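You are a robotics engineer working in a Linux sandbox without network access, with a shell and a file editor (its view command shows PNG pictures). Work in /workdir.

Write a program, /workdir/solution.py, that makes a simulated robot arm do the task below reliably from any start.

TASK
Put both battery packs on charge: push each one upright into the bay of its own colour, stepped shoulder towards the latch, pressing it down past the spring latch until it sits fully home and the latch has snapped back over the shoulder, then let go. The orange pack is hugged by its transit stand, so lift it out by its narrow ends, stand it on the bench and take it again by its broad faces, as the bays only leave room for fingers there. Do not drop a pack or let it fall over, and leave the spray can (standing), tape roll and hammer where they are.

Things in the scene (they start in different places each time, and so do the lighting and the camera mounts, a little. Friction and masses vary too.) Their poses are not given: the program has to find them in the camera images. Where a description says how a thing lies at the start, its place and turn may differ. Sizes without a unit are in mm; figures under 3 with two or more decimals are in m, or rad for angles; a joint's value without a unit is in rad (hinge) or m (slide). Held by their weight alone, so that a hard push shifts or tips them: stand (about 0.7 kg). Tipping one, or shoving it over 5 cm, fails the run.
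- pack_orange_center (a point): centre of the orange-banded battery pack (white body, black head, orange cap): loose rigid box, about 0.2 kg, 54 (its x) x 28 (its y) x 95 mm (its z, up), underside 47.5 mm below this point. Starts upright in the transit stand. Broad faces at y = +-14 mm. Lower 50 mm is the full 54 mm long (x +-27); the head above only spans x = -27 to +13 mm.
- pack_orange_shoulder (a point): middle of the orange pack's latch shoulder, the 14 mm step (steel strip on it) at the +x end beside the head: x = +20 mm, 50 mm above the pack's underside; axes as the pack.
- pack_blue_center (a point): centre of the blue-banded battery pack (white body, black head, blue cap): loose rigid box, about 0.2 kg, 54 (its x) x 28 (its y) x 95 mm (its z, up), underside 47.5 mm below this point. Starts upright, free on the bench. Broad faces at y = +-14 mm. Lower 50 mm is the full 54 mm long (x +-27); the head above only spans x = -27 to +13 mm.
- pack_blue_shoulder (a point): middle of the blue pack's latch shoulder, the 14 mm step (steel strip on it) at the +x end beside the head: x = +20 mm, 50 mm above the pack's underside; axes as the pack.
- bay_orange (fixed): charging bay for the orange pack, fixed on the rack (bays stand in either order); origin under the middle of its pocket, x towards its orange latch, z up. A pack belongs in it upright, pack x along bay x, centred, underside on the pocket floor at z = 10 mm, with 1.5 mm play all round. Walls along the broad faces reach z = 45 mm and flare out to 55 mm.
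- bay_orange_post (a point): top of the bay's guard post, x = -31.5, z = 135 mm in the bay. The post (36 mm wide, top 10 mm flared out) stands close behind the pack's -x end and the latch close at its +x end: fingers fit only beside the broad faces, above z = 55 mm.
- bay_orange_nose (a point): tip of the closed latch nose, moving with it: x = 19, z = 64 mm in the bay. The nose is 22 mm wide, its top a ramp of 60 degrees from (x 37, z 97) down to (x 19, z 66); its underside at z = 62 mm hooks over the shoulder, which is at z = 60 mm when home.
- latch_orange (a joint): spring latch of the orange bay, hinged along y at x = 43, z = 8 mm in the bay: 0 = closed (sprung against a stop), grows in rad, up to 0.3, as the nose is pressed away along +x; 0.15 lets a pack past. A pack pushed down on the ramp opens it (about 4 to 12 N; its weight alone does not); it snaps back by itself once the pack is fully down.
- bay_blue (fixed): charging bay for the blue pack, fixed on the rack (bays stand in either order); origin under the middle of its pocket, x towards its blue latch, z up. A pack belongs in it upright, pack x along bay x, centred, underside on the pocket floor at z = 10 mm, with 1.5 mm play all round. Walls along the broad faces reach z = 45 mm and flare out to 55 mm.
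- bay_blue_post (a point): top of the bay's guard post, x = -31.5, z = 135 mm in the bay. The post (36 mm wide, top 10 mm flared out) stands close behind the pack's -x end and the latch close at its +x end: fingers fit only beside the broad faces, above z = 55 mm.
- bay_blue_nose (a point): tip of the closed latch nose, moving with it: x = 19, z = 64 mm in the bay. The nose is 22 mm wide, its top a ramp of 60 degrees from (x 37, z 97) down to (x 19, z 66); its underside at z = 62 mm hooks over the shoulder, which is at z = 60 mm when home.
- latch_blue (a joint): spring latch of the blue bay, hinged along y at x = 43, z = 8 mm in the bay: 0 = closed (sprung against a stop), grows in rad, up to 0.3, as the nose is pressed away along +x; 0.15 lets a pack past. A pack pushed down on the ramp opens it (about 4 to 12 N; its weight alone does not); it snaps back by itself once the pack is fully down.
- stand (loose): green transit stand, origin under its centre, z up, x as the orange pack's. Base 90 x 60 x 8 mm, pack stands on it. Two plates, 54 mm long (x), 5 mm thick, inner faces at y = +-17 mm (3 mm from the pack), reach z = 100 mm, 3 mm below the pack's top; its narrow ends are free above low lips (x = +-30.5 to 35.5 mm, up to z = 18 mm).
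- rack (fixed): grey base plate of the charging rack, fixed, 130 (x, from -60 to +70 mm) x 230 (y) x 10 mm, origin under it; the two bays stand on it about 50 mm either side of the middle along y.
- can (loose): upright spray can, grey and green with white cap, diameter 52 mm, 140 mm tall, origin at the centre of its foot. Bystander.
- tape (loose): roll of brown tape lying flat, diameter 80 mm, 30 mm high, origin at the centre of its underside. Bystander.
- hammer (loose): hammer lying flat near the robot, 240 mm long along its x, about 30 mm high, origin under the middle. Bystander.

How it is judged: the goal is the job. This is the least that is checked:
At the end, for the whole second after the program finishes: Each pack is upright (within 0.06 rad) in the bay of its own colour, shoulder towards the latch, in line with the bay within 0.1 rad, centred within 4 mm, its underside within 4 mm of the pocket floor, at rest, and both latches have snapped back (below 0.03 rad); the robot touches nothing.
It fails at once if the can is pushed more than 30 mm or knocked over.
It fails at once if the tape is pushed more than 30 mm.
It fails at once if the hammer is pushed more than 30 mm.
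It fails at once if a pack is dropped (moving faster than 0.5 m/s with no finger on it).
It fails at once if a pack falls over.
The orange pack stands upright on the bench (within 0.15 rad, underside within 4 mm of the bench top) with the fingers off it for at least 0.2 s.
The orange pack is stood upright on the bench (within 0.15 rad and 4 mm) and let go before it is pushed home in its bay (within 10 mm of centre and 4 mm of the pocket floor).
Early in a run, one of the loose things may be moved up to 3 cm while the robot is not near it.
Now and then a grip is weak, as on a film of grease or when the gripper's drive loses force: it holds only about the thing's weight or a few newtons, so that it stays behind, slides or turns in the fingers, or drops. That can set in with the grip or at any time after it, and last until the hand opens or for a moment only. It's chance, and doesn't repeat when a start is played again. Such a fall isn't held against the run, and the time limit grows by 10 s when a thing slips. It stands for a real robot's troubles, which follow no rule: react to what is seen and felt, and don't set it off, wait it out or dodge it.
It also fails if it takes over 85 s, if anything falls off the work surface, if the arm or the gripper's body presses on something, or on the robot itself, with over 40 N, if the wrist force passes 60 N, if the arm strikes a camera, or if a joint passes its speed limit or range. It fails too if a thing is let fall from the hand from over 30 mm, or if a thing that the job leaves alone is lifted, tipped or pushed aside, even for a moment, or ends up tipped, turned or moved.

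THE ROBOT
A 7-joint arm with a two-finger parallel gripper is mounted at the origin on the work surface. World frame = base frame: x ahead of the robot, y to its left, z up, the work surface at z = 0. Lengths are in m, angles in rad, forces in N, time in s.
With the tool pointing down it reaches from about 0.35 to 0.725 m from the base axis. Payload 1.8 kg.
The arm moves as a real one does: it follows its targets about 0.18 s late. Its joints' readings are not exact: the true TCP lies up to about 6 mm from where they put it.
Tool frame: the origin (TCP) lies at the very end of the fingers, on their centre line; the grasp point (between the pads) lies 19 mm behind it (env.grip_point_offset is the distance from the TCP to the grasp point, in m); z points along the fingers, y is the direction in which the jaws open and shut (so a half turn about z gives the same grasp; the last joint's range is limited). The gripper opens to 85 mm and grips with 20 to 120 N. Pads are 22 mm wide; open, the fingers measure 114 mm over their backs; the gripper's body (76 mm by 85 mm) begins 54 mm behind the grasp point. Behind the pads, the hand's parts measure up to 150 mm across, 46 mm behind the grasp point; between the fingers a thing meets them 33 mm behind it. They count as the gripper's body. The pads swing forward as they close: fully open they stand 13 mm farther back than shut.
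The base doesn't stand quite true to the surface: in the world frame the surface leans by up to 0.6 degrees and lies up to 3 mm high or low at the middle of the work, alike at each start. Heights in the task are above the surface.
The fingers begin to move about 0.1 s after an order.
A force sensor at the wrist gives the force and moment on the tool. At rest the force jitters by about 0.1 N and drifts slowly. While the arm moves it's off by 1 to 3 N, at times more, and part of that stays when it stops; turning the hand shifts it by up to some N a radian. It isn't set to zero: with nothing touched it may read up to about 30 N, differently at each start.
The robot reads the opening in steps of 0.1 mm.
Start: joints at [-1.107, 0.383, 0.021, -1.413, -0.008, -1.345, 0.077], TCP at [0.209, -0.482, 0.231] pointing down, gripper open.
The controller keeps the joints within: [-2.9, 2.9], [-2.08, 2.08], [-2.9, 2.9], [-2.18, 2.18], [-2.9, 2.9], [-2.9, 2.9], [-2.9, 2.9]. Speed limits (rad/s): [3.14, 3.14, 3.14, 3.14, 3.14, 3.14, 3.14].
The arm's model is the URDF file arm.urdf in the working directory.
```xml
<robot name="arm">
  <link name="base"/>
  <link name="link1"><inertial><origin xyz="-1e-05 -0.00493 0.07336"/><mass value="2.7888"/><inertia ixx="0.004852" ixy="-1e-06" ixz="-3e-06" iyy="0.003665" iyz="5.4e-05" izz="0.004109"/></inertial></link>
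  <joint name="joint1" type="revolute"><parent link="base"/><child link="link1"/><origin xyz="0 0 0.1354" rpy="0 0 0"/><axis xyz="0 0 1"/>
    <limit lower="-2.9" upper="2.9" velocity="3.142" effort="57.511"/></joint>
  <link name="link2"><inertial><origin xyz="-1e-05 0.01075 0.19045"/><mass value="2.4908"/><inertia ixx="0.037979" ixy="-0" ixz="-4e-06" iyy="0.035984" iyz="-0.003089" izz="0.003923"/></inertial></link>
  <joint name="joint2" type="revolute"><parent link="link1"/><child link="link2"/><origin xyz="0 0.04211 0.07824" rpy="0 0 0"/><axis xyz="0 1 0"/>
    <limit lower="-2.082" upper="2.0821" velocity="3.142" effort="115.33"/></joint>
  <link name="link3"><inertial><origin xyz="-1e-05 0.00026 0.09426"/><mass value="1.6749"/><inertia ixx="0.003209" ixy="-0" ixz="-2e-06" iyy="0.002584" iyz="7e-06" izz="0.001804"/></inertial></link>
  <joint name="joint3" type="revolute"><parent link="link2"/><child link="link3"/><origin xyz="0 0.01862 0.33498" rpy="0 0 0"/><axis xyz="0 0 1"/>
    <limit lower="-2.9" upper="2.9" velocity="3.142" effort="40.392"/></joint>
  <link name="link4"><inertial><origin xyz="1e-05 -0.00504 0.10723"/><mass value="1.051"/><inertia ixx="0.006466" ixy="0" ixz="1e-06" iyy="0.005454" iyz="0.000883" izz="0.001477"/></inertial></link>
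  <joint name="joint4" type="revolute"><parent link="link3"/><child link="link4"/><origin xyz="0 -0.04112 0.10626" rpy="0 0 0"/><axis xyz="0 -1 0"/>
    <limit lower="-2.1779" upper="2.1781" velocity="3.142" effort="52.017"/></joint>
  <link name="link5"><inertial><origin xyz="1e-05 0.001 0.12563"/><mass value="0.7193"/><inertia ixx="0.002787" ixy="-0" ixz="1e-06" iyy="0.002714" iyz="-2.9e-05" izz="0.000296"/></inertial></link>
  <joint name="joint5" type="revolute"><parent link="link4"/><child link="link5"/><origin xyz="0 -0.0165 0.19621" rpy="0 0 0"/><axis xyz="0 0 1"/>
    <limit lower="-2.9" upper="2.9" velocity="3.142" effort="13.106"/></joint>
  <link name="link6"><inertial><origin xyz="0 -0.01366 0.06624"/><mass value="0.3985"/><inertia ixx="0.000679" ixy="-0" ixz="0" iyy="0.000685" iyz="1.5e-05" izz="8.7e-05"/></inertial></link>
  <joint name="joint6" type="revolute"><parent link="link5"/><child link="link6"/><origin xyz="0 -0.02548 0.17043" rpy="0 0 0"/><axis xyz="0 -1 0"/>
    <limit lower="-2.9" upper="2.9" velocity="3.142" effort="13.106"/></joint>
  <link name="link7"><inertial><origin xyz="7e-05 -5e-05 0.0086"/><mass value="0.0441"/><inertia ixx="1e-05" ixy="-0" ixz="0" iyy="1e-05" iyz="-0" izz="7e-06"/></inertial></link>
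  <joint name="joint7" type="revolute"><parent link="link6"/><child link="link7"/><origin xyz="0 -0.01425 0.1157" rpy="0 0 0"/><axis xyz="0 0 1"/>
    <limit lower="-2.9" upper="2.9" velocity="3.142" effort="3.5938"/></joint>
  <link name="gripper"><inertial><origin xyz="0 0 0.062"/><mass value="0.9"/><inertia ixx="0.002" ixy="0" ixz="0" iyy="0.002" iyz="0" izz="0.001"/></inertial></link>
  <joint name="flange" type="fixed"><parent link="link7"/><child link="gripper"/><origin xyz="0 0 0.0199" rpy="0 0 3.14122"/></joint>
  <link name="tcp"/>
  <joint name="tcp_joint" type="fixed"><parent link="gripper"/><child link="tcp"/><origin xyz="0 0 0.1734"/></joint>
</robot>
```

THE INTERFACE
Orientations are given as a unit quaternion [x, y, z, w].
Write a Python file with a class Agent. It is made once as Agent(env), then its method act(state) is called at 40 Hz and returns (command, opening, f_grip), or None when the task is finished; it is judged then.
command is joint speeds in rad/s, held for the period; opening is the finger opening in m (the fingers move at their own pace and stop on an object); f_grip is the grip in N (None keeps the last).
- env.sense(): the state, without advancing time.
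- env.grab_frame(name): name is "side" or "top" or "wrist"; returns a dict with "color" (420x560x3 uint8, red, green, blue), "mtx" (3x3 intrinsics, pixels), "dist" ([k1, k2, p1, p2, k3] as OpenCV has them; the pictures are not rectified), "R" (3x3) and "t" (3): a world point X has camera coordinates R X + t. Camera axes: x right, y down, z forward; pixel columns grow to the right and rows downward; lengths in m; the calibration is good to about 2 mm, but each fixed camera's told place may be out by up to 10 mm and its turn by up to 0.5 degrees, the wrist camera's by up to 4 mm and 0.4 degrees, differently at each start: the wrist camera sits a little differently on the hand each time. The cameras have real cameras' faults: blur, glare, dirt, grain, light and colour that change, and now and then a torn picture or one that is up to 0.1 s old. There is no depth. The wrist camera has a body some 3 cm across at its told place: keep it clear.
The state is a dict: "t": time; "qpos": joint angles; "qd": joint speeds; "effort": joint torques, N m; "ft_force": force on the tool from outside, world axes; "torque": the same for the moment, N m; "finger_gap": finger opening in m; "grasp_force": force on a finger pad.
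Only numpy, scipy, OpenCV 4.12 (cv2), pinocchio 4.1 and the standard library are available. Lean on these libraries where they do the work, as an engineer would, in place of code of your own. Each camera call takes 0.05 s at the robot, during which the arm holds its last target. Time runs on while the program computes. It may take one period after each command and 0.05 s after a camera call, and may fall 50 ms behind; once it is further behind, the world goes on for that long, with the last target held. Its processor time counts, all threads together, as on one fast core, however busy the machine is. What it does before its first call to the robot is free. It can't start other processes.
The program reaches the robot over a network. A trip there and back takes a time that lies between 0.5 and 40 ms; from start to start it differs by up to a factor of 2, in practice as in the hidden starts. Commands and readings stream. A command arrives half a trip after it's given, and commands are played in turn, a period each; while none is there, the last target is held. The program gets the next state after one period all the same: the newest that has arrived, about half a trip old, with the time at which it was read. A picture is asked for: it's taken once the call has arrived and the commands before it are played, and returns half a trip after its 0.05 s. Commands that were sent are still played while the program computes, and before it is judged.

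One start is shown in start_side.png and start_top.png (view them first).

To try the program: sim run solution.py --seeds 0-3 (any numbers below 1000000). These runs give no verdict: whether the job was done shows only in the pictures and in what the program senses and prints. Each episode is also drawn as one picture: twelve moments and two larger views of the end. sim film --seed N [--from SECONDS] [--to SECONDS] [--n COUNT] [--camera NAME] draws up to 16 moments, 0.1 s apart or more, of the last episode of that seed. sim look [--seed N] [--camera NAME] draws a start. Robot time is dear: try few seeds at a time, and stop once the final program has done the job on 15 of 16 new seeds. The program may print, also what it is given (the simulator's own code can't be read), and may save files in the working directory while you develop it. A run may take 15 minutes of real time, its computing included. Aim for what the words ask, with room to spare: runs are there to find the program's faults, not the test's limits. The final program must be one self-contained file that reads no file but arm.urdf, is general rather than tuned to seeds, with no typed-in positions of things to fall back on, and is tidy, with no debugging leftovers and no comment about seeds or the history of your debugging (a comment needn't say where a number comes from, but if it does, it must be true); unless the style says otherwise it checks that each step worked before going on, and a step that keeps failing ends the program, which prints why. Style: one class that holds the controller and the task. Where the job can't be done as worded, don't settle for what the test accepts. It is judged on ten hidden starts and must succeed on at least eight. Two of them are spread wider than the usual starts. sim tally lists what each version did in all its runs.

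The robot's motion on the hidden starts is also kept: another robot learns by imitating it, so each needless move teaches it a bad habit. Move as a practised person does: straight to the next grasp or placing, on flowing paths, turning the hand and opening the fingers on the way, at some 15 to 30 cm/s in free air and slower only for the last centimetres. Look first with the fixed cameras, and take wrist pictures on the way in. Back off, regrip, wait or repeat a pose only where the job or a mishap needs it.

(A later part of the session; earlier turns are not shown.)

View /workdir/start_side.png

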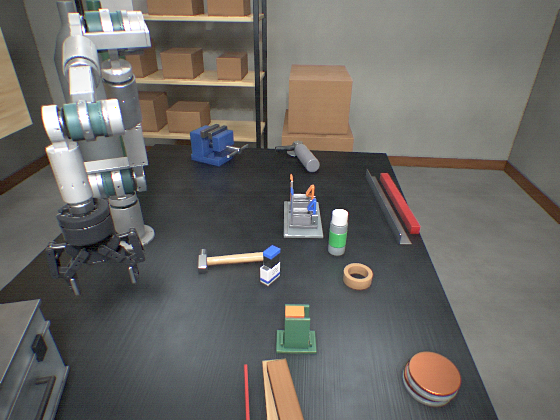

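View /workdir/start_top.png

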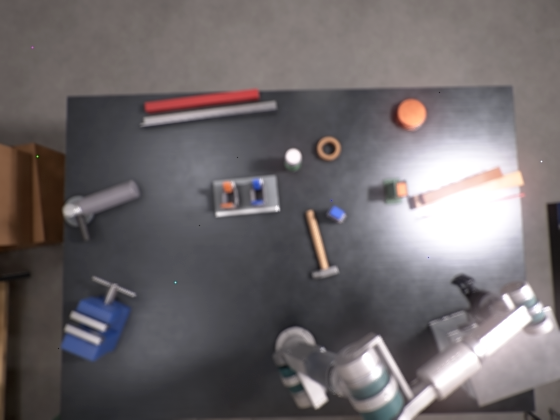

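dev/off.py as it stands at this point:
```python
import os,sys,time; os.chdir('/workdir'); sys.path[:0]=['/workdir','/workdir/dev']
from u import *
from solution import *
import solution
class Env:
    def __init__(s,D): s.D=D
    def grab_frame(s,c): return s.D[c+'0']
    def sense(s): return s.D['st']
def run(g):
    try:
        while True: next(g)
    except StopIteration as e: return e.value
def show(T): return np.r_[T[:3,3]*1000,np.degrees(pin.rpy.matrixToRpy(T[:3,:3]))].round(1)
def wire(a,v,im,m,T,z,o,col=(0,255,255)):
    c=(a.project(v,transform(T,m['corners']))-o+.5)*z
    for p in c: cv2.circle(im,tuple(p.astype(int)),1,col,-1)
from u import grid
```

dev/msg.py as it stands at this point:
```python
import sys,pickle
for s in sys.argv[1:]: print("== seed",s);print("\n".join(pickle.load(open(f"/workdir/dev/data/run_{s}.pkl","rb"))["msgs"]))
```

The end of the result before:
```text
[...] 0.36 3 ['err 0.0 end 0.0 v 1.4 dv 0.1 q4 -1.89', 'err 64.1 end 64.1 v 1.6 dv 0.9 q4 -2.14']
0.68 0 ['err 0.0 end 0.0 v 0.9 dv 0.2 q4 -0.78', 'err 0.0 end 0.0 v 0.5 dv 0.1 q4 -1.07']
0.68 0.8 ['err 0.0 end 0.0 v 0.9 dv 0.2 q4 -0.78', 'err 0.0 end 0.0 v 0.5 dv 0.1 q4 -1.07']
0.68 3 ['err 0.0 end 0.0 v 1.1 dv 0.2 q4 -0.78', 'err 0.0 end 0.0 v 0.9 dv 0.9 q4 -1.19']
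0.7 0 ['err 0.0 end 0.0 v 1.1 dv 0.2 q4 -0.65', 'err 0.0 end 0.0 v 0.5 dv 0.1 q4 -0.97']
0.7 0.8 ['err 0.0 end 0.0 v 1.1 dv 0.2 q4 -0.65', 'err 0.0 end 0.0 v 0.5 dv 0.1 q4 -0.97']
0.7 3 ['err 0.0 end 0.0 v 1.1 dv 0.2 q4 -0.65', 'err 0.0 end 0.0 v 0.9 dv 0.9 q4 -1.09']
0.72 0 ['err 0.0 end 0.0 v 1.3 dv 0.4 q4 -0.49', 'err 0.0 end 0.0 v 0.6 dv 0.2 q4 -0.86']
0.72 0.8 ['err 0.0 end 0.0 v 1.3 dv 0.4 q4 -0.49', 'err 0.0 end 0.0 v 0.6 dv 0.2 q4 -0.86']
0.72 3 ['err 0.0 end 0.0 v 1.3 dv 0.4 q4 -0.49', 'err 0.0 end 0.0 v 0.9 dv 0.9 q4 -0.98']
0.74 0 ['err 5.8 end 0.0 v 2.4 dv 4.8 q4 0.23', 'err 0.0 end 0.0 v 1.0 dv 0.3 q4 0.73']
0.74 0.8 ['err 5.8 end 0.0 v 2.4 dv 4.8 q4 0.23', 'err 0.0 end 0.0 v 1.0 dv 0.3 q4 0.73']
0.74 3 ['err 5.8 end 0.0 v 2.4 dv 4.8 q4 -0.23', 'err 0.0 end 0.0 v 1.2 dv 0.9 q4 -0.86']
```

```bash
cd /workdir/dev; python3 - <<'E'
exec(open('t_reach.py').read().split('for r in')[0])
for r in (.37,.38,.39,.40,.42,.44):
  print(r,[ (tw,sim([(pose(.5,.2,.16,0)@DOWN,0),(pose(r,0,.11,-tw+.08)@DOWN,0),(pose(r,0,.062,-tw+.08)@DOWN,0)])[2].split()[3]) for tw in (2.6,2.8,3.0,3.13,-2.6,-2.8,-3.0,-3.13)])
E
python3 - <<'E'
import sys;sys.path.insert(0,'/workdir/dev')
from off import *
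for s in range(18):
    D=load('start_%d'%s);a=Agent(Env(D));a.state=D['st'];a.calibrate_mount();run(a.survey())
    print(s,[round(norm(T[:2,3]),2) for T in (a.stand,a.packs[BLUE],a.bay(ORANGE),a.bay(BLUE))],end='; ')
E
```

```text
0.37 [(2.6, '0.0'), (2.8, '0.0'), (3.0, '0.0'), (3.13, '0.0'), (-2.6, '0.0'), (-2.8, '21.7'), (-3.0, '61.5'), (-3.13, '83.5')]
0.38 [(2.6, '0.0'), (2.8, '0.0'), (3.0, '0.0'), (3.13, '0.0'), (-2.6, '0.0'), (-2.8, '5.2'), (-3.0, '45.7'), (-3.13, '68.1')]
0.39 [(2.6, '0.0'), (2.8, '0.0'), (3.0, '0.0'), (3.13, '0.0'), (-2.6, '0.0'), (-2.8, '0.0'), (-3.0, '29.7'), (-3.13, '52.4')]
0.4 [(2.6, '0.0'), (2.8, '0.0'), (3.0, '0.0'), (3.13, '0.0'), (-2.6, '0.0'), (-2.8, '0.0'), (-3.0, '13.5'), (-3.13, '36.7')]
0.42 [(2.6, '0.0'), (2.8, '0.0'), (3.0, '0.0'), (3.13, '0.0'), (-2.6, '0.0'), (-2.8, '0.0'), (-3.0, '0.0'), (-3.13, '4.9')]
0.44 [(2.6, '0.0'), (2.8, '0.0'), (3.0, '0.0'), (3.13, '0.0'), (-2.6, '0.0'), (-2.8, '0.0'), (-3.0, '0.0'), (-3.13, '0.0')]
0 [np.float64(0.66), np.float64(0.6), np.float64(0.6), np.float64(0.62)]; 1 [np.float64(0.61), np.float64(0.6), np.float64(0.59), np.float64(0.64)]; 2 [np.float64(0.62), np.float64(0.47), np.float64(0.51), np.float64(0.58)]; 3 [np.float64(0.64), np.float64(0.64), np.float64(0.6), np.float64(0.64)]; 4 [np.float64(0.58), np.float64(0.5), np.float64(0.53), np.float64(0.59)]; 5 [np.float64(0.62), np.float64(0.51), np.float64(0.58), np.float64(0.53)]; 6 [np.float64(0.64), np.float64(0.6), np.float64(0.6), np.float64(0.58)]; 7 [np.float64(0.63), np.float64(0.56), np.float64(0.6), np.float64(0.65)]; 8 [np.float64(0.56), np.float64(0.5), np.float64(0.63), np.float64(0.6)]; 9 [np.float64(0.66), np.float64(0.48), np.float64(0.67), np.float64(0.65)]; 10 [np.float64(0.61), np.float64(0.63), np.float64(0.6), np.float64(0.66)]; 11 [np.float64(0.59), np.float64(0.56), np.float64(0.55), np.float64(0.49)]; 12 [np.float64(0.5), np.float64(0.62), np.float64(0.51), np.float64(0.59)]; 13 [np.float64(0.52), np.float64(0.62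), np.float64(0.55), np.float64(0.6)]; 14 [np.float64(0.55), np.float64(0.52), np.float64(0.59), np.float64(0.56)]; 15 [np.float64(0.58), np.float64(0.56), np.float64(0.59), np.float64(0.52)]; 16 [np.float64(0.66), np.float64(0.51), np.float64(0.62), np.float64(0.67)]; 17 [np.float64(0.58), np.float64(0.49), np.float64(0.51), np.float64(0.47)];
```

```bash
cd /workdir; python3 -m pyflakes solution.py; awk 'length>120{print FILENAME": "FNR}' solution.py; wc -l solution.py; sed -n '1,160p' solution.py
```

```bash
cd /workdir; sed -n '/---- arm control/,/---- putting a pack/p' solution.py
```

```bash
cd /workdir; sed -n '/---- putting a pack/,$p' solution.py
```

```text
1234 solution.py
"""Puts the orange and the blue battery pack on charge.

The fixed cameras give the layout of the bench. On the way in to each grasp and each bay, models
of the parts are fitted to the edges in wrist pictures, and the wrist force guards every descent.
The task is a chain of generators, in which each `yield` lets one control period pass.
"""
import itertools
import time

import cv2
import numpy as np
import pinocchio as pin

DT = 0.025
MM = 1e-3

BENCH, ORANGE, BLUE, GREEN, WHITE, BLACK, GREY, HAND = range(8)
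PAINT = np.float32([[60, 60, 60], [235, 125, 55], [50, 90, 200], [65, 150, 95],
                    [215, 215, 215], [35, 35, 35], [130, 130, 130], [40, 40, 40]])
NAMES = {ORANGE: "orange", BLUE: "blue"}

# A pack's frame lies under the middle of its underside, x towards the shoulder.
PACK_HEIGHT = 95 * MM
HEAD_X = -7 * MM
GRIP_HEIGHT = 64 * MM
BROAD, NARROW = 28 * MM, 40 * MM             # the head's width between its broad faces and its narrow ends
STAND_FLOOR = 8 * MM
RACK_TOP = 10 * MM
LATCH_HINGE = np.array([43, 0, 8]) * MM
# Heights of a pack's underside in the bay.
POST_TOP, RAMP, POCKET_FLOOR = 135 * MM, 80 * MM, 10 * MM

SEEN, WELL_SEEN = 0.3, 0.55                  # correlation of a drawing with a picture
GOOD_FIT, SURE_FIT = 0.65, 0.82              # share of an outline that is found in place

START_JOINTS = np.array([-1.107, 0.383, 0.021, -1.413, -0.008, -1.345, 0.077])
GRIP_FORCE = 80.0
MAX_FORCE = 30.0
FREE_SPEED = 0.28
CREEP = 0.014
TURN_SPEED = 1.8
TURN_OVER_HEIGHT = 0.24
TRIES = 5

CELL = 5 * MM
CELLS = np.stack(np.meshgrid(np.arange(0.15, 0.85, CELL), np.arange(-0.55, 0.55, CELL), indexing="ij"), -1)
CELL_RADIUS = np.linalg.norm(CELLS, axis=2)
WITHIN_REACH = (CELL_RADIUS > 0.32) & (CELL_RADIUS < 0.76)


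def pose(x=0.0, y=0.0, z=0.0, yaw=0.0, pitch=0.0, roll=0.0):
    T = np.eye(4)
    T[:3, :3] = pin.rpy.rpyToMatrix(float(roll), float(pitch), float(yaw))
    T[:3, 3] = x, y, z
    return T


def transform(T, points):
    return points @ T[:3, :3].T + T[:3, 3]


def heading(T):
    return np.arctan2(T[1, 0], T[0, 0])


def lean(T):
    return np.arccos(np.clip(T[2, 2], -1, 1))


def wrap(angle):
    return (angle + np.pi) % (2 * np.pi) - np.pi


def aligning(a, b):
    """The least turn that takes direction a to direction b."""
    return pin.Quaternion.FromTwoVectors(np.array(a, float), np.array(b, float)).matrix()


def box(x0, x1, y0, y1, z0, z1, paint):
    """A prism: anticlockwise outline in x and z, its y range (all in mm), and its paint."""
    return [(x0, z0), (x1, z0), (x1, z1), (x0, z1)], y0, y1, paint


def first(items):
    return items[0]


def grid(*axes):
    return np.stack(np.meshgrid(*axes), -1).reshape(-1, len(axes))


def trials(x=(0,), y=(0,), z=(0,), roll=(0,), pitch=(0,), yaw=(0,), give=(0,)):
    """All combinations of changes to a pose: along its axes (mm), about them (degrees), and in its give."""
    return grid(x, y, z, roll, pitch, yaw, give) * ([MM] * 3 + [np.pi / 180] * 3 + [1])


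def span(limit, step):
    return np.arange(-limit, limit + step / 2, step)


inv, norm = np.linalg.inv, np.linalg.norm
DOWN = np.diag([1.0, -1.0, -1.0, 1.0])

# For each kind of fit: the spread of the least squares and the trials of the vote (see Agent.fit).
ON_BENCH = ([0.01, 0.01, 0.003, 0.01, 0.01, 0.1, 1.0],
            trials(x=span(12, 1.5), y=span(12, 1.5), z=span(4, 4), yaw=span(8, 4)))
RACK = ([0.01, 0.01, 0.003, 0.012, 0.012, 0.1, 0.003],
        trials(x=span(14, 2), y=span(14, 2), z=span(4, 4), yaw=span(4, 2), give=span(3, 3) * MM))
BETWEEN_PADS = {BROAD: ([0.0025, 0.001, 0.0025, 0.008, 0.012, 0.008, 1.0],
                        trials(x=span(10, 1), z=span(24, 2), pitch=span(8, 2))),
                NARROW: ([0.001, 0.0025, 0.0025, 0.012, 0.008, 0.008, 1.0],
                         trials(y=span(10, 1), z=span(24, 2), roll=span(8, 2)))}
LATCH = ([0.5 * MM] * 3 + [0.003] * 3 + [0.03], trials(y=span(3, 1), give=np.arange(-0.04, 0.2, 0.008)))


class Agent:
    def __init__(self, env):
        cv2.setNumThreads(1)
        self.env = env
        self.arm = pin.buildModelFromUrdf("arm.urdf")
        self.arm_data = self.arm.createData()
        self.tcp_frame = self.arm.getFrameId("tcp")
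        self.pack_model = {c: self.solid(self.pack_prisms(c)) for c in NAMES}
        self.stand_model = self.solid(self.pack_prisms(ORANGE) + self.stand_prisms())
        self.can_model = self.solid(self.can_prisms(), False)
        self.empty_stand_model = self.solid(self.stand_prisms(), False)
        self.latch_model = {c: self.solid(self.latch_prisms(c)) for c in NAMES}
        for latch in self.latch_model.values():
            latch["give"] = np.cross([0, 1, 0], latch["points"] - LATCH_HINGE)
        self.rack_model = self.orange_y = None

        self.views = None                        # the latest pictures of the fixed cameras
        self.told_mount = self.mount = None      # the wrist camera's pose on the hand
        self.stand = self.rack = self.can = None
        self.bench = 0.0                         # the bench's height, as last measured
        self.packs = {}                          # where each pack stands, or stood before it was gripped
        self.charging = []                       # packs that are latched in their bays
        self.held = None                         # the held pack's pose in the tool frame
        self.held_colour = self.held_width = None
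        self.firm_at = 0.0                       # when the grip was last felt to be firm

        # The hand's reference, its speed and its goal: x, y, z, yaw, and the tilt about x and y.
        self.ref = self.goal = None
        self.target = None                       # the joint target that the commands add up to
        self.speed = np.zeros(6)
        self.z_speed = None                      # None while travelling over the obstacles
        self.opening = 0.085
        self.state = self.hand = self.tare = None
        self.forces = []
        self.period_start = 0.0
        self.task = self.run()

    def act(self, state):
        self.period_start = time.process_time()
        self.state, self.hand = state, self.fk(state["qpos"])
        if state["grasp_force"] > GRIP_FORCE / 2 or self.held is None:
            self.firm_at = state["t"]
        self.forces = self.forces[-7:] + [np.array(state["ft_force"])]
        try:
            next(self.task)
```

```text
    # ---------------------------------------------------------------- arm control

    def fk(self, q):
        pin.framesForwardKinematics(self.arm, self.arm_data, q)
        return self.arm_data.oMf[self.tcp_frame].homogeneous.copy()

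    @staticmethod
    def coordinates(hand):
        """A pose of the hand as x, y, z, yaw, and its tilt from pointing down about x and y."""
        tilt = aligning([0, 0, -1], hand[:3, 2])
        return np.r_[hand[:3, 3], heading(tilt.T @ hand[:3, :3]), pin.log3(tilt)[:2]]

    @staticmethod
    def twist(place):
        """About the angle that the last joint takes for the hand's coordinates, with the elbow up."""
        return np.arctan2(place[1], place[0]) - place[3] + 0.08

    def solve(self, q, place):
        """Joint angles near q, with the same third joint, that take the hand to the coordinates."""
        rotation = pin.exp3(np.r_[place[4:], 0]) @ (pose(yaw=place[3]) @ DOWN)[:3, :3]
        q, free = q.copy(), [0, 1, 3, 4, 5, 6]
        for _ in range(3):
            T = self.fk(q)
            error = np.r_[place[:3] - T[:3, 3], pin.log3(rotation @ T[:3, :3].T)]
            J = pin.computeFrameJacobian(self.arm, self.arm_data, q, self.tcp_frame, pin.LOCAL_WORLD_ALIGNED)[:, free]
            q[free] += np.linalg.solve(J.T @ J + 1e-4 * np.eye(6), J.T @ error)
        return np.clip(q, self.arm.lowerPositionLimit + 0.04, self.arm.upperPositionLimit - 0.04)

    def joint_speeds(self):
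        """Takes the joint target to the reference. The elbow swings out when the last joint runs short."""
        twist = max(self.twist(self.ref), self.twist(self.goal), key=abs)
        swing = -np.sign(twist) * np.clip(2.0 * (abs(twist) - 2.65), 0, 1.45)
        q = self.target.copy()
        q[2] += np.clip(4 * (swing - q[2]), -0.9, 0.9) * DT
        speeds = (self.solve(q, self.ref) - self.target) / DT
        speeds /= max(1.0, np.abs(speeds).max() / 2.4)
        self.target += speeds * DT
        return speeds

    def can_follow(self, hands):
        """Whether the arm gets from pose to pose smoothly, with the elbow up and the wrist not folded."""
        q, last = self.target * [1, 1, 0, 1, 1, 1, 1], self.ref
        for place in map(self.coordinates, hands):
            place[3] += self.twist(place) - wrap(self.twist(place))
            for step in np.linspace(last, place, 16)[1:]:
                q, before = self.solve(q, step), q
                if (np.abs(q - before).max() > 0.5 or norm(self.fk(q)[:3, 3] - step[:3]) > MM
                        or abs(q[5]) > 2.2 or abs(q[6]) > 2.8 or abs(self.twist(place)) > 2.6):
                    return False
            last = place
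        return True

    def advance_reference(self):
        """Moves the reference one period towards the goal, within limits of speed and acceleration."""
        goal, speeds = self.travel_leg() if self.z_speed is None else (self.goal, (0.06, self.z_speed, TURN_SPEED))
        axes = slice(0, 2), slice(2, 3), slice(3, 4), slice(4, 6)
        for axis, limit, acceleration in zip(axes, (*speeds, 1.0), (0.9, 1.1, 6.0, 3.0)):
            way = goal[axis] - self.ref[axis]
            left = norm(way) + 1e-9
            wanted = way / left * min(limit, np.sqrt(1.4 * acceleration * left), 10 * left)
            change = wanted - self.speed[axis]
            self.speed[axis] += change * min(1.0, acceleration * DT / (norm(change) + 1e-9))
        self.ref += self.speed * DT

    def travel_leg(self):
        """The next stretch towards the goal: up and over what is in the way, turning meanwhile."""
        way = self.goal - self.ref
        left = norm(way[:2])
        path = self.ref[:2] + np.linspace(0, 1, 40)[:, None] * way[:2]
        needed = self.clear_height(path)
        goal = self.goal.copy()
        goal[2] = max(needed.max() + min(0.015, left), self.goal[2] + min(0.035, 3 * left))
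        blocked, climb = np.flatnonzero(needed > self.ref[2] + 2 * MM), 0.25
        if len(blocked):
            goal[:2] = path[max(blocked[0] - 1, 0)]
            if blocked[0] == 0:
                # A load is drawn out gently, as the arm strays sideways when it sets off fast.
                goal[3:], climb = self.ref[3:], 0.25 if self.held is None else 0.15
        duration = max(left / FREE_SPEED, 1.1 * abs(way[3]) / TURN_SPEED, 0.05)
        sink = np.clip((self.ref[2] - goal[2]) / duration, 0.02, 0.2) if left > 0.02 else 0.1
        return goal, (max(left / duration, 0.1), climb if goal[2] > self.ref[2] else sink,
                      np.clip(1.4 * abs(way[3]) / duration, 0.3, TURN_SPEED))

    def obstacles(self, without=None):
        """The tall things on the bench as upright cylinders: centre, radius and height."""
        things = [(self.can[:2, 3], 0.026, 0.14), (self.stand[:2, 3], 0.035, 0.1)]
        things += [(self.bay(colour)[:2, 3], 0.045, self.rack[2, 3] + POST_TOP) for colour in NAMES]
        for colour, T in self.packs.items():
            if colour != without and (self.held is None or colour != self.held_colour):
                corners = transform(T, self.pack_model[colour]["corners"])
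                middle = transform(T, np.array([0, 0, PACK_HEIGHT / 2]))[:2]
                things.append((middle, norm(corners[:, :2] - middle, axis=1).max(), corners[:, 2].max()))
        return things

    def clear_height(self, path):
        """The least height of the TCP at which hand and load pass over each point of a path."""
        hang = 0.0 if self.held is None else self.held[2, 3]
        height = np.full(len(path), 0.045 + hang)
        for centre, radius, top in self.obstacles():
            distance = norm(path - centre, axis=1) - radius
            height = np.maximum(height, np.where(distance < 0.06, top + hang + 0.012, 0))
            height = np.maximum(height, np.where(distance < 0.1, top - 0.03, 0))
        return height

    def aim(self, hand, z_speed=None):
        """Sets the goal: reached over the obstacles, or directly if a vertical speed is given."""
        self.goal, self.z_speed = self.goal_for(hand), z_speed

    def goal_for(self, hand):
        """The hand's coordinates, with the yaw in the turn nearest to the present goal that the last joint allows."""
        place = self.coordinates(hand)
        turn = wrap(place[3] - self.goal[3])
        place[3] = self.goal[3] + turn
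        twist = self.twist(place)
        if abs(twist) > (3.5 if abs(turn) < 0.5 else np.pi):
            place[3] += twist - wrap(twist)
        return place

    def halt(self):
        """Stops the reference. As it leads the hand, it is taken back if it leads downwards or into a contact."""
        self.ref[2] = max(self.ref[2], self.hand[2, 3])
        if norm(self.force()) > MAX_FORCE:
            self.ref[:3] = self.hand[:3, 3]
        self.goal, self.speed, self.z_speed = self.ref.copy(), np.zeros(6), 0.1

    def rise_to(self, height, what):
        self.goal[2], self.z_speed = max(height, self.goal[2]), 0.25
        yield from self.wait(lambda: self.hand[2, 3] > height - 0.01, what)

    def force(self):
        return np.mean(self.forces[-2:], axis=0) - self.tare

    def zero_force(self):
        self.tare = np.mean(self.forces, axis=0)

    def off_goal(self):
        """How far the hand is from its goal across the bench, counting its turn at 4 cm radius."""
        way = self.goal - self.coordinates(self.hand)
        return norm(way[:2]) + 0.04 * norm(wrap(way[3:]))

    def settled(self):
        return self.off_goal() < 4 * MM and abs(self.goal[2] - self.hand[2, 3]) < 4 * MM

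    def breathe(self):
        """Lets a period pass if this one's time for computing is used up."""
        if time.process_time() - self.period_start > 0.012:
            yield

    def wait(self, done, what, timeout=6.0, max_force=MAX_FORCE, firm=False):
        """Lets periods pass until done(), watching the grip and the wrist force."""
        deadline = self.state["t"] + timeout
        while not done():
            if self.held is not None and self.state["finger_gap"] < self.held_width - 6 * MM:
                self.held = None
                raise RuntimeError(f"the pack slipped out while {what}")
            if firm and self.state["t"] > self.firm_at + 0.2:
                raise RuntimeError(f"the grip went weak while {what}")
            if norm(self.force()) > max_force:
                raise RuntimeError(f"the hand met something while {what}")
            if self.state["t"] > deadline:
                raise RuntimeError(f"time ran out while {what}")
            yield

    def let_go(self, opening):
        self.packs[self.held_colour] = self.hand @ self.held
        self.opening, self.held = opening, None
        yield from self.wait(lambda: self.state["finger_gap"] > self.held_width + 7 * MM, "letting go", 2.0, np.inf)

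    # ---------------------------------------------------------------- taking a pack

    def approach(self, hover, visible, measure, what):
        """Travels to hover(), which wrist pictures taken on the way refine until two of them agree."""
        self.aim(hover())
        yield from self.wait(lambda: self.off_goal() < 0.03 or self.off_goal() < 0.14 and visible(), what, firm=True)
        last, misses = None, 0
        for _ in range(7):
            near = self.off_goal() < 0.008
            if (yield from measure(self.picture("wrist"))) is None:
                misses += 1
                if misses == 4:
                    break
            else:
                self.aim(hover())
                if near and last is not None and (np.abs(self.goal - last)[:4] < [0.004, 0.004, 0.005, 0.06]).all():
                    yield from self.wait(lambda: norm(self.goal[:2] - self.ref[:2]) < 1.5 * MM, what)
                    return
                last = self.goal.copy()
            yield
            yield from self.wait(lambda: self.off_goal() < (0.04 if last is None and misses == 1 else 0.008), what)
        raise RuntimeError(f"there was no steady view while {what}")

    def grip_pose(self, colour, width):
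        """The hand's pose on an upright pack's head. On the broad faces the camera looks at the shoulder."""
        pack = pose(*self.packs[colour][:3, 3], heading(self.packs[colour]))
        if self.in_bay(colour, pack):
            height = max(POCKET_FLOOR, (inv(self.bay(colour)) @ pack)[2, 3])
            return self.bay(colour) @ pose(-MM, 0, height + GRIP_HEIGHT) @ DOWN
        if width == BROAD:
            return pack @ pose(-MM, 0, GRIP_HEIGHT) @ DOWN
        grips = [pack @ pose(HEAD_X, 0, GRIP_HEIGHT, turn) @ DOWN for turn in (-np.pi / 2, np.pi / 2)]
        return min(grips, key=lambda grip: abs(self.goal_for(grip)[3] - self.goal[3]))

    def room_for(self, hand, colour, width):
        """How much room the other things leave for the fingers, links, body and camera of the hand at a pack."""
        finger = width / MM / 2 + 26
        parts = [((-14, -finger, -42), (14, finger, 0)), ((-20, -70, -70), (20, 70, -42)),
                 ((-38, -43, -350), (38, 43, -70)), ((57, -32, -160), (88, -2, -130))]
        points = transform(hand, np.array([grid(*np.linspace(*corners, 9).T) for corners in parts]) * MM)
        room = points[1:, :, 2].min() - self.bench - 0.025
        for centre, radius, top in self.obstacles(without=colour):
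            beside = points[points[..., 2] < top + 3 * MM]
            room = np.min(norm(beside[:, :2] - centre, axis=1) - radius, initial=room)
        return room

    def hemmed_in(self, colour):
        """Whether a standing pack's broad faces are out of the fingers' reach, so that it must be moved first."""
        broad, narrow = (self.room_for(self.grip_pose(colour, width), colour, width) for width in (BROAD, NARROW))
        return self.in_stand(colour) or broad < min(0.008, narrow)

    def take(self, colour, width):
        """Grips an upright pack's head, from above or from where the fingers already are."""
        offset = self.hand[:3, 3] - self.grip_pose(colour, width)[:3, 3]
        if norm(offset[:2]) < 0.012 and offset[2] < 0.022:
            yield from self.shift_round(colour, width)
        else:
            yield from self.reach_down(colour, width, lambda: self.grip_pose(colour, width))
        if self.in_stand(colour):
            self.bench = self.stand[2, 3] - STAND_FLOOR
        yield from self.close_on(colour, width)

    def above(self, grip):
        """The hand pointing down over a grip, with the fingers just clear of an upright pack."""
        x, y, z, yaw = self.coordinates(grip)[:4]
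        return pose(x, y, max(z - GRIP_HEIGHT, self.bench) + PACK_HEIGHT + 0.015, yaw) @ DOWN

    def reach_down(self, colour, width, grip):
        """Takes the open fingers to grip(), the hand's pose for the pack as last measured."""
        what = f"reaching for the {NAMES[colour]} pack"
        self.opening = width + 0.018
        yield from self.approach(lambda: self.above(grip()),
                                 lambda: self.in_view(self.pack_model[colour], self.packs[colour]),
                                 lambda view: self.measure_pack(view, colour), what)
        self.zero_force()
        self.aim(grip(), 0.09)
        yield from self.wait(lambda: self.hand[2, 3] < self.goal[2] + 5 * MM, what, max_force=9.0)

    def shift_round(self, colour, width):
        """Moves the open fingers round the head of the pack just let go, to a new grip."""
        what = f"changing the grip on the {NAMES[colour]} pack"
        grip = self.grip_pose(colour, width)
        if abs(wrap(heading(grip) - heading(self.hand))) > 0.3:
            self.opening = 0.068
            yield from self.wait(lambda: self.state["finger_gap"] > 0.054, what)
        self.aim(grip, 0.06)
        yield from self.wait(lambda: self.off_goal() < 0.012, what, max_force=16.0)
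        self.opening = min(self.opening, width + 0.018)
        if not self.in_stand(colour) and not (yield from self.spot_pack(colour, GOOD_FIT)):
            raise RuntimeError(f"the {NAMES[colour]} pack is not where it was let go")
        self.aim(self.grip_pose(colour, width), 0.06)
        yield from self.wait(self.settled, what, max_force=16.0)

    def spot_pack(self, colour, needed):
        """Whether the wrist camera finds the pack from where it is. One picture may be torn or old."""
        for _ in range(2):
            if (yield from self.measure_pack(self.picture("wrist"), colour, needed)) is not None:
                return True
            yield
        return False

    def close_on(self, colour, width):
        self.opening, gaps = 0.0, []

        def closed():
            gaps.append(self.state["finger_gap"])
            return len(gaps) > 8 and gaps[-3] - gaps[-1] < 0.3 * MM and gaps[0] - gaps[-1] > 2 * MM

        yield from self.wait(closed, "closing the fingers", 2.0, 45.0)
        if abs(gaps[-1] - width) > 4 * MM:
            raise RuntimeError(f"the fingers closed to {gaps[-1] / MM:.0f} mm, not on the {NAMES[colour]} pack")
        # The pads centre the head and square it to the jaws.
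        held = inv(self.hand) @ self.packs[colour]
        head = transform(held, np.array([HEAD_X, 0, GRIP_HEIGHT]))
        across = held[:3, 0 if width == NARROW else 1]
        held[:3, :3] = aligning(across, [0, across[1], 0]) @ held[:3, :3]
        held[:3, 3] = head * [1, 0, 1] - held[:3, :3] @ [HEAD_X, 0, GRIP_HEIGHT]
        self.held, self.held_colour, self.held_width = held, colour, width

    def just_lifted(self):
        """Whether the held pack is still right above the place it was taken from."""
        offset = (self.hand @ self.held - self.packs[self.held_colour])[:3, 3]
        return norm(offset[:2]) < 0.006 and offset[2] < 0.04

    # ---------------------------------------------------------------- standing a pack on the bench

    def free_spot(self, colour, start):
        """The place on the way from a start to the pack's bay that leaves room for standing it and turning the hand."""
        points = np.dstack([CELLS, np.full(CELLS.shape[:2], 0.015)])
        busy = np.zeros(CELLS.shape[:2], bool)
        for view in self.views:
            busy |= self.sample(view["busy"], self.project(view, points)) > 0.5
        room = cv2.distanceTransform(np.uint8(~busy), cv2.DIST_L2, 5) * CELL - 0.03
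        room = np.minimum(room, self.distance_to_rack() - 0.03)
        for centre, radius, top in self.obstacles():
            room = np.minimum(room, norm(CELLS - centre, axis=2) - radius - (0.075 if top > 0.11 else 0.052))
        way = norm(CELLS - start[:2, 3], axis=2) + norm(CELLS - self.bay(colour)[:2, 3], axis=2)
        cost = way + 15 * np.maximum(0.05 - room, 0) - 0.3 * np.minimum(room, 0.08)
        cost[(CELL_RADIUS < 0.39) | (CELL_RADIUS > 0.68)] = np.inf
        best = np.unravel_index(cost.argmin(), cost.shape)
        if room[best] < 0.012:
            raise RuntimeError("there is no free spot on the bench")
        return pose(*CELLS[best], self.bench, heading(self.rack))

    def set_down(self, place, what):
        """Lowers the held pack on to a place, creeping over the last millimetres until it bears, and lets go."""
        self.zero_force()
        self.aim(place @ inv(self.held), CREEP)
        height = self.goal[2]
        self.goal[2] -= 0.012

        def step():
            self.z_speed = np.interp(self.ref[2] - height, [3 * MM, 0.03], [CREEP, 0.16])
            bearing = 4.5 if self.hand[2, 3] < height + 8 * MM else 8.0
            return self.force()[2] > bearing or self.hand[2, 3] < height - 9 * MM

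        yield from self.wait(step, what)
        self.halt()
        if self.hand[2, 3] > height + 0.015:
            raise RuntimeError(f"something was in the way while {what}")
        felt = self.force()[2] > 4.5
        yield from self.let_go(self.held_width + 0.028)
        if not felt:
            # The pack has slid up between weak fingers, and so it stands at the place all the same.
            self.packs[self.held_colour][2, 3] = place[2, 3]

    def stand_on_bench(self, colour):
        """Carries the held pack to a free spot and stands it there, facing like its bay."""
        what = f"standing the {NAMES[colour]} pack on the bench"
        place = self.free_spot(colour, self.hand)
        self.aim(pose(z=0.03) @ place @ inv(self.held))
        yield from self.wait(lambda: not self.just_lifted(), what, firm=True)
        yield from self.wait(lambda: norm(self.goal[:2] - self.ref[:2]) < 0.03, what)
        yield from self.measure_held(self.picture("wrist"))
        self.aim(pose(z=0.03) @ place @ inv(self.held))
        yield from self.wait(lambda: norm((self.goal - self.ref)[:2]) < 0.004 and self.off_goal() < 0.04, what)
        yield from self.set_down(place, what)
        self.bench = np.clip(self.packs[colour][2, 3], self.bench - 3 * MM, self.bench + 3 * MM)

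    # ---------------------------------------------------------------- putting a pack in its bay
```

```text
    # ---------------------------------------------------------------- putting a pack in its bay

    def carry_to_bay(self, colour):
        def hover():
            return self.bay(colour) @ pose(z=POST_TOP + 0.012) @ inv(self.held)

        def measure(view):
            if (yield from self.measure_held(view)) is None:
                return None
            yield from self.breathe()
            return (yield from self.measure_rack(view))

        what = f"carrying the {NAMES[colour]} pack to its bay"
        yield from self.approach(hover, lambda: self.in_view(self.rack_model, self.rack), measure, what)

    def press_home(self, colour):
        """Presses the held pack down its bay, giving way sideways, until it bears on the pocket floor."""
        what = f"pressing the {NAMES[colour]} pack home"
        bay, dodge = self.bay(colour), np.zeros(2)
        home = (bay @ pose(z=POCKET_FLOOR) @ inv(self.held))[2, 3]
        self.zero_force()

        def step():
            force, height = self.force(), POCKET_FLOOR + self.ref[2] - home
            sideways = force[:2] @ bay[:2, :2]
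            dodge[:] += 0.8 * MM * DT * np.sign(sideways) * np.maximum(np.abs(sideways) - [5, 3], 0)
            speed = np.interp(height, [POCKET_FLOOR + 2 * MM, POCKET_FLOOR + 0.014, RAMP + 0.005, RAMP + 0.025],
                              [CREEP, 0.06, 0.06, 0.1])
            self.aim(bay @ pose(*dodge, height) @ inv(self.held), speed * np.clip((22 - force[2]) / 12, 0.1, 1))
            self.goal[2] = home - 0.01
            return force[2] > (12 if self.hand[2, 3] < home + 4 * MM else 22) or self.hand[2, 3] < home - 5 * MM

        yield from self.wait(step, what, 8.0, 40.0)
        bears = self.force()[2] > 12
        self.halt()
        if self.hand[2, 3] > home + 0.022:
            raise RuntimeError(f"the pack jammed while {what}")
        view = self.picture("wrist")
        yield from self.measure_held(view, self.scenery())
        pack = view["hand"] @ self.held
        height, angle = (inv(bay) @ pack)[2, 3] - POCKET_FLOOR, self.latch_angle(view, colour, pack)
        latched = (angle < 0.05 and height < 0.012) or (bears and height < 0.005 and not angle > 0.1)
        yield from self.let_go(0.042)
        if not latched:
            raise RuntimeError(f"the latch has not snapped back after {what}")
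        del self.packs[colour]
        self.charging.append(colour)

    # ---------------------------------------------------------------- mishaps

    def recover(self, colour):
        """Gets back to a state to go on from: the pack let go at a known place, or held in the mouth of its bay."""
        self.halt()
        if self.held is None or self.just_lifted() or norm(self.force()) > 15:
            yield from self.wait(self.settled, "stopping", 2.0, np.inf)
        if self.held is None:
            if self.state["finger_gap"] < BROAD + 5 * MM or not self.in_bay(colour, self.packs[colour]):
                yield from self.look_for(colour)
        elif self.in_bay(colour, self.hand @ self.held):
            return
        elif self.just_lifted():
            yield from self.measure_held(self.picture("wrist"), [(self.empty_stand_model, self.stand)])
            yield from self.set_down(self.packs[colour], f"putting the {NAMES[colour]} pack back")
        elif lean(DOWN @ self.held) < 0.5:
            yield from self.stand_on_bench(colour)
        else:
            raise RuntimeError(f"the {NAMES[colour]} pack hangs askew in the fingers")

    def look_for(self, colour):
        """Finds a pack that got away: under the hand with the wrist camera, or else with the fixed cameras."""
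        what, here = f"looking for the {NAMES[colour]} pack", self.hand[:2, 3]
        self.opening = np.clip(self.state["finger_gap"] + 0.015, 0.046, 0.085)
        yield from self.wait(lambda: self.state["finger_gap"] > self.opening - 6 * MM, what)
        over_bay = norm(here - self.bay(colour)[:2, 3]) < 0.03
        if over_bay:
            self.packs[colour] = self.bay(colour) @ pose(z=RAMP)
        yield from self.rise_to(self.clear_height(here[None])[0] + 0.01, what)
        if norm(here - self.packs[colour][:2, 3]) < 0.08:
            if (yield from self.spot_pack(colour, GOOD_FIT if over_bay else SURE_FIT)):
                return
        self.aim(self.fk(START_JOINTS))
        yield from self.wait(lambda: self.off_goal() < 0.1, what)
        yield from self.take_overview()
        score, T = max((yield from self.find_standing(colour)), (yield from self.find_fallen(colour, here)), key=first)
        if colour == ORANGE:
            score_in_stand, stand = yield from self.find_stand()
            if score_in_stand > score:
                score, T, self.stand = score_in_stand, stand, stand
        if score < SEEN:
            raise RuntimeError(f"the {NAMES[colour]} pack is nowhere to be seen")
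        self.packs[colour] = T

    @staticmethod
    def raised(hand):
        return pose(z=TURN_OVER_HEIGHT - hand[2, 3]) @ hand

    def plan_turning_over(self, colour, width):
        """A slanted grip on a fallen pack, in its frame, and a place where the arm can then stand it up."""
        pack = self.at_rest(self.pack_model[colour], self.packs[colour])
        spot = self.free_spot(colour, pack)
        head = transform(pack, np.array([HEAD_X, 0, 0.07])) - [0, 0, 3 * MM]
        for slant, flip in itertools.product(np.radians([40, 25, 12, 3]), (0, np.pi)):
            grip = pose(*head, np.arctan2(pack[1, 2], pack[0, 2]), slant) @ pose(yaw=flip) @ DOWN
            start = [self.above(grip), grip, self.raised(grip)]
            if self.room_for(grip, colour, width) < 0 or not self.can_follow(start):
                continue
            for turn in sorted(np.radians(span(165, 30) + 15), key=abs):
                place = spot @ pose(yaw=turn)
                end = place @ inv(pack) @ grip
                if self.room_for(end, colour, width) > 0.01 and self.can_follow(start + [self.raised(end), end]):
                    return inv(pack) @ grip, place
                yield from self.breathe()
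        raise RuntimeError(f"the fallen {NAMES[colour]} pack lies where the hand can't turn it over")

    def stand_up(self, colour):
        """Grips a fallen pack at a slant, turns it upright in the air and stands it on the bench."""
        what = f"standing the fallen {NAMES[colour]} pack up"
        width = NARROW if abs(self.packs[colour][2, 1]) > 0.7 else BROAD
        grip, place = yield from self.plan_turning_over(colour, width)
        yield from self.reach_down(colour, width, lambda: self.packs[colour] @ grip)
        yield from self.close_on(colour, width)
        yield from self.rise_to(0.12, what)
        self.aim(self.raised(place @ inv(self.held)))
        yield from self.wait(self.settled, what)
        yield from self.measure_held(self.picture("wrist"))
        yield from self.set_down(place, what)
        yield from self.rise_to(0.18, what)

    # ---------------------------------------------------------------- the task

    def start_arm(self):
        """The controller's joint target sets out from the start joints, which the readings miss a little."""
        at_start = np.abs(self.state["qpos"] - START_JOINTS).max() < 0.02
        self.target = np.array(START_JOINTS if at_start else self.state["qpos"], float)
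        self.ref = self.coordinates(self.fk(self.target))
        self.goal = self.ref.copy()
        self.zero_force()

    def survey(self):
        """Finds the stand, the rack, the blue pack and the can with the fixed cameras."""
        for _ in range(TRIES):
            yield from self.take_overview()
            scores = {}
            scores["stand"], self.stand = yield from self.find_stand()
            scores["rack"], self.rack = yield from self.find_rack()
            scores["blue pack"], blue = yield from self.find_standing(BLUE)
            scores["can"], self.can = yield from self.find_can()
            self.packs = {ORANGE: self.stand, BLUE: blue}
            if min(scores.values()) > SEEN:
                return
        raise RuntimeError(f"the {min(scores, key=scores.get)} is nowhere to be seen")

    def look_again(self):
        """Finds the blue pack and the can once more, as either may have been moved meanwhile."""
        yield from self.take_overview()
        score, blue = yield from self.find_standing(BLUE)
        if score > WELL_SEEN:
            self.packs[BLUE] = blue
        score, can = yield from self.find_can()
        if score > WELL_SEEN:
            self.can = can

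    def put_on_charge(self, colour):
        if self.held is not None:
            yield from self.carry_to_bay(colour)
        elif self.in_bay(colour, self.packs[colour]):
            yield from self.take(colour, BROAD)
        else:
            if lean(self.packs[colour]) > 0.5:
                yield from self.stand_up(colour)
            if self.hemmed_in(colour):
                yield from self.take(colour, NARROW)
                yield from self.stand_on_bench(colour)
            yield from self.take(colour, BROAD)
            yield from self.carry_to_bay(colour)
        yield from self.press_home(colour)

    def charge(self, colour):
        for attempt in range(TRIES):
            try:
                if attempt:
                    yield from self.recover(colour)
                yield from self.put_on_charge(colour)
                return
            except RuntimeError as trouble:
                print(f"{self.state['t']:.1f} s: {trouble}")
        raise RuntimeError(f"the {NAMES[colour]} pack is not on charge after {TRIES} tries")

    def run(self):
        try:
            self.calibrate_mount()
            yield from self.survey()
            yield
            self.start_arm()
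            yield from self.charge(ORANGE)
            self.goal[2], self.z_speed = self.rack[2, 3] + POST_TOP + 0.025, 0.25
            yield from self.look_again()
            yield from self.charge(BLUE)
            yield from self.rise_to(self.rack[2, 3] + POST_TOP + 0.025, "leaving")
            print(f"{self.state['t']:.1f} s: both packs are latched in their bays")
        except RuntimeError as trouble:
            print("Giving up:", trouble)
            if self.ref is not None:
                self.halt()
                yield
```

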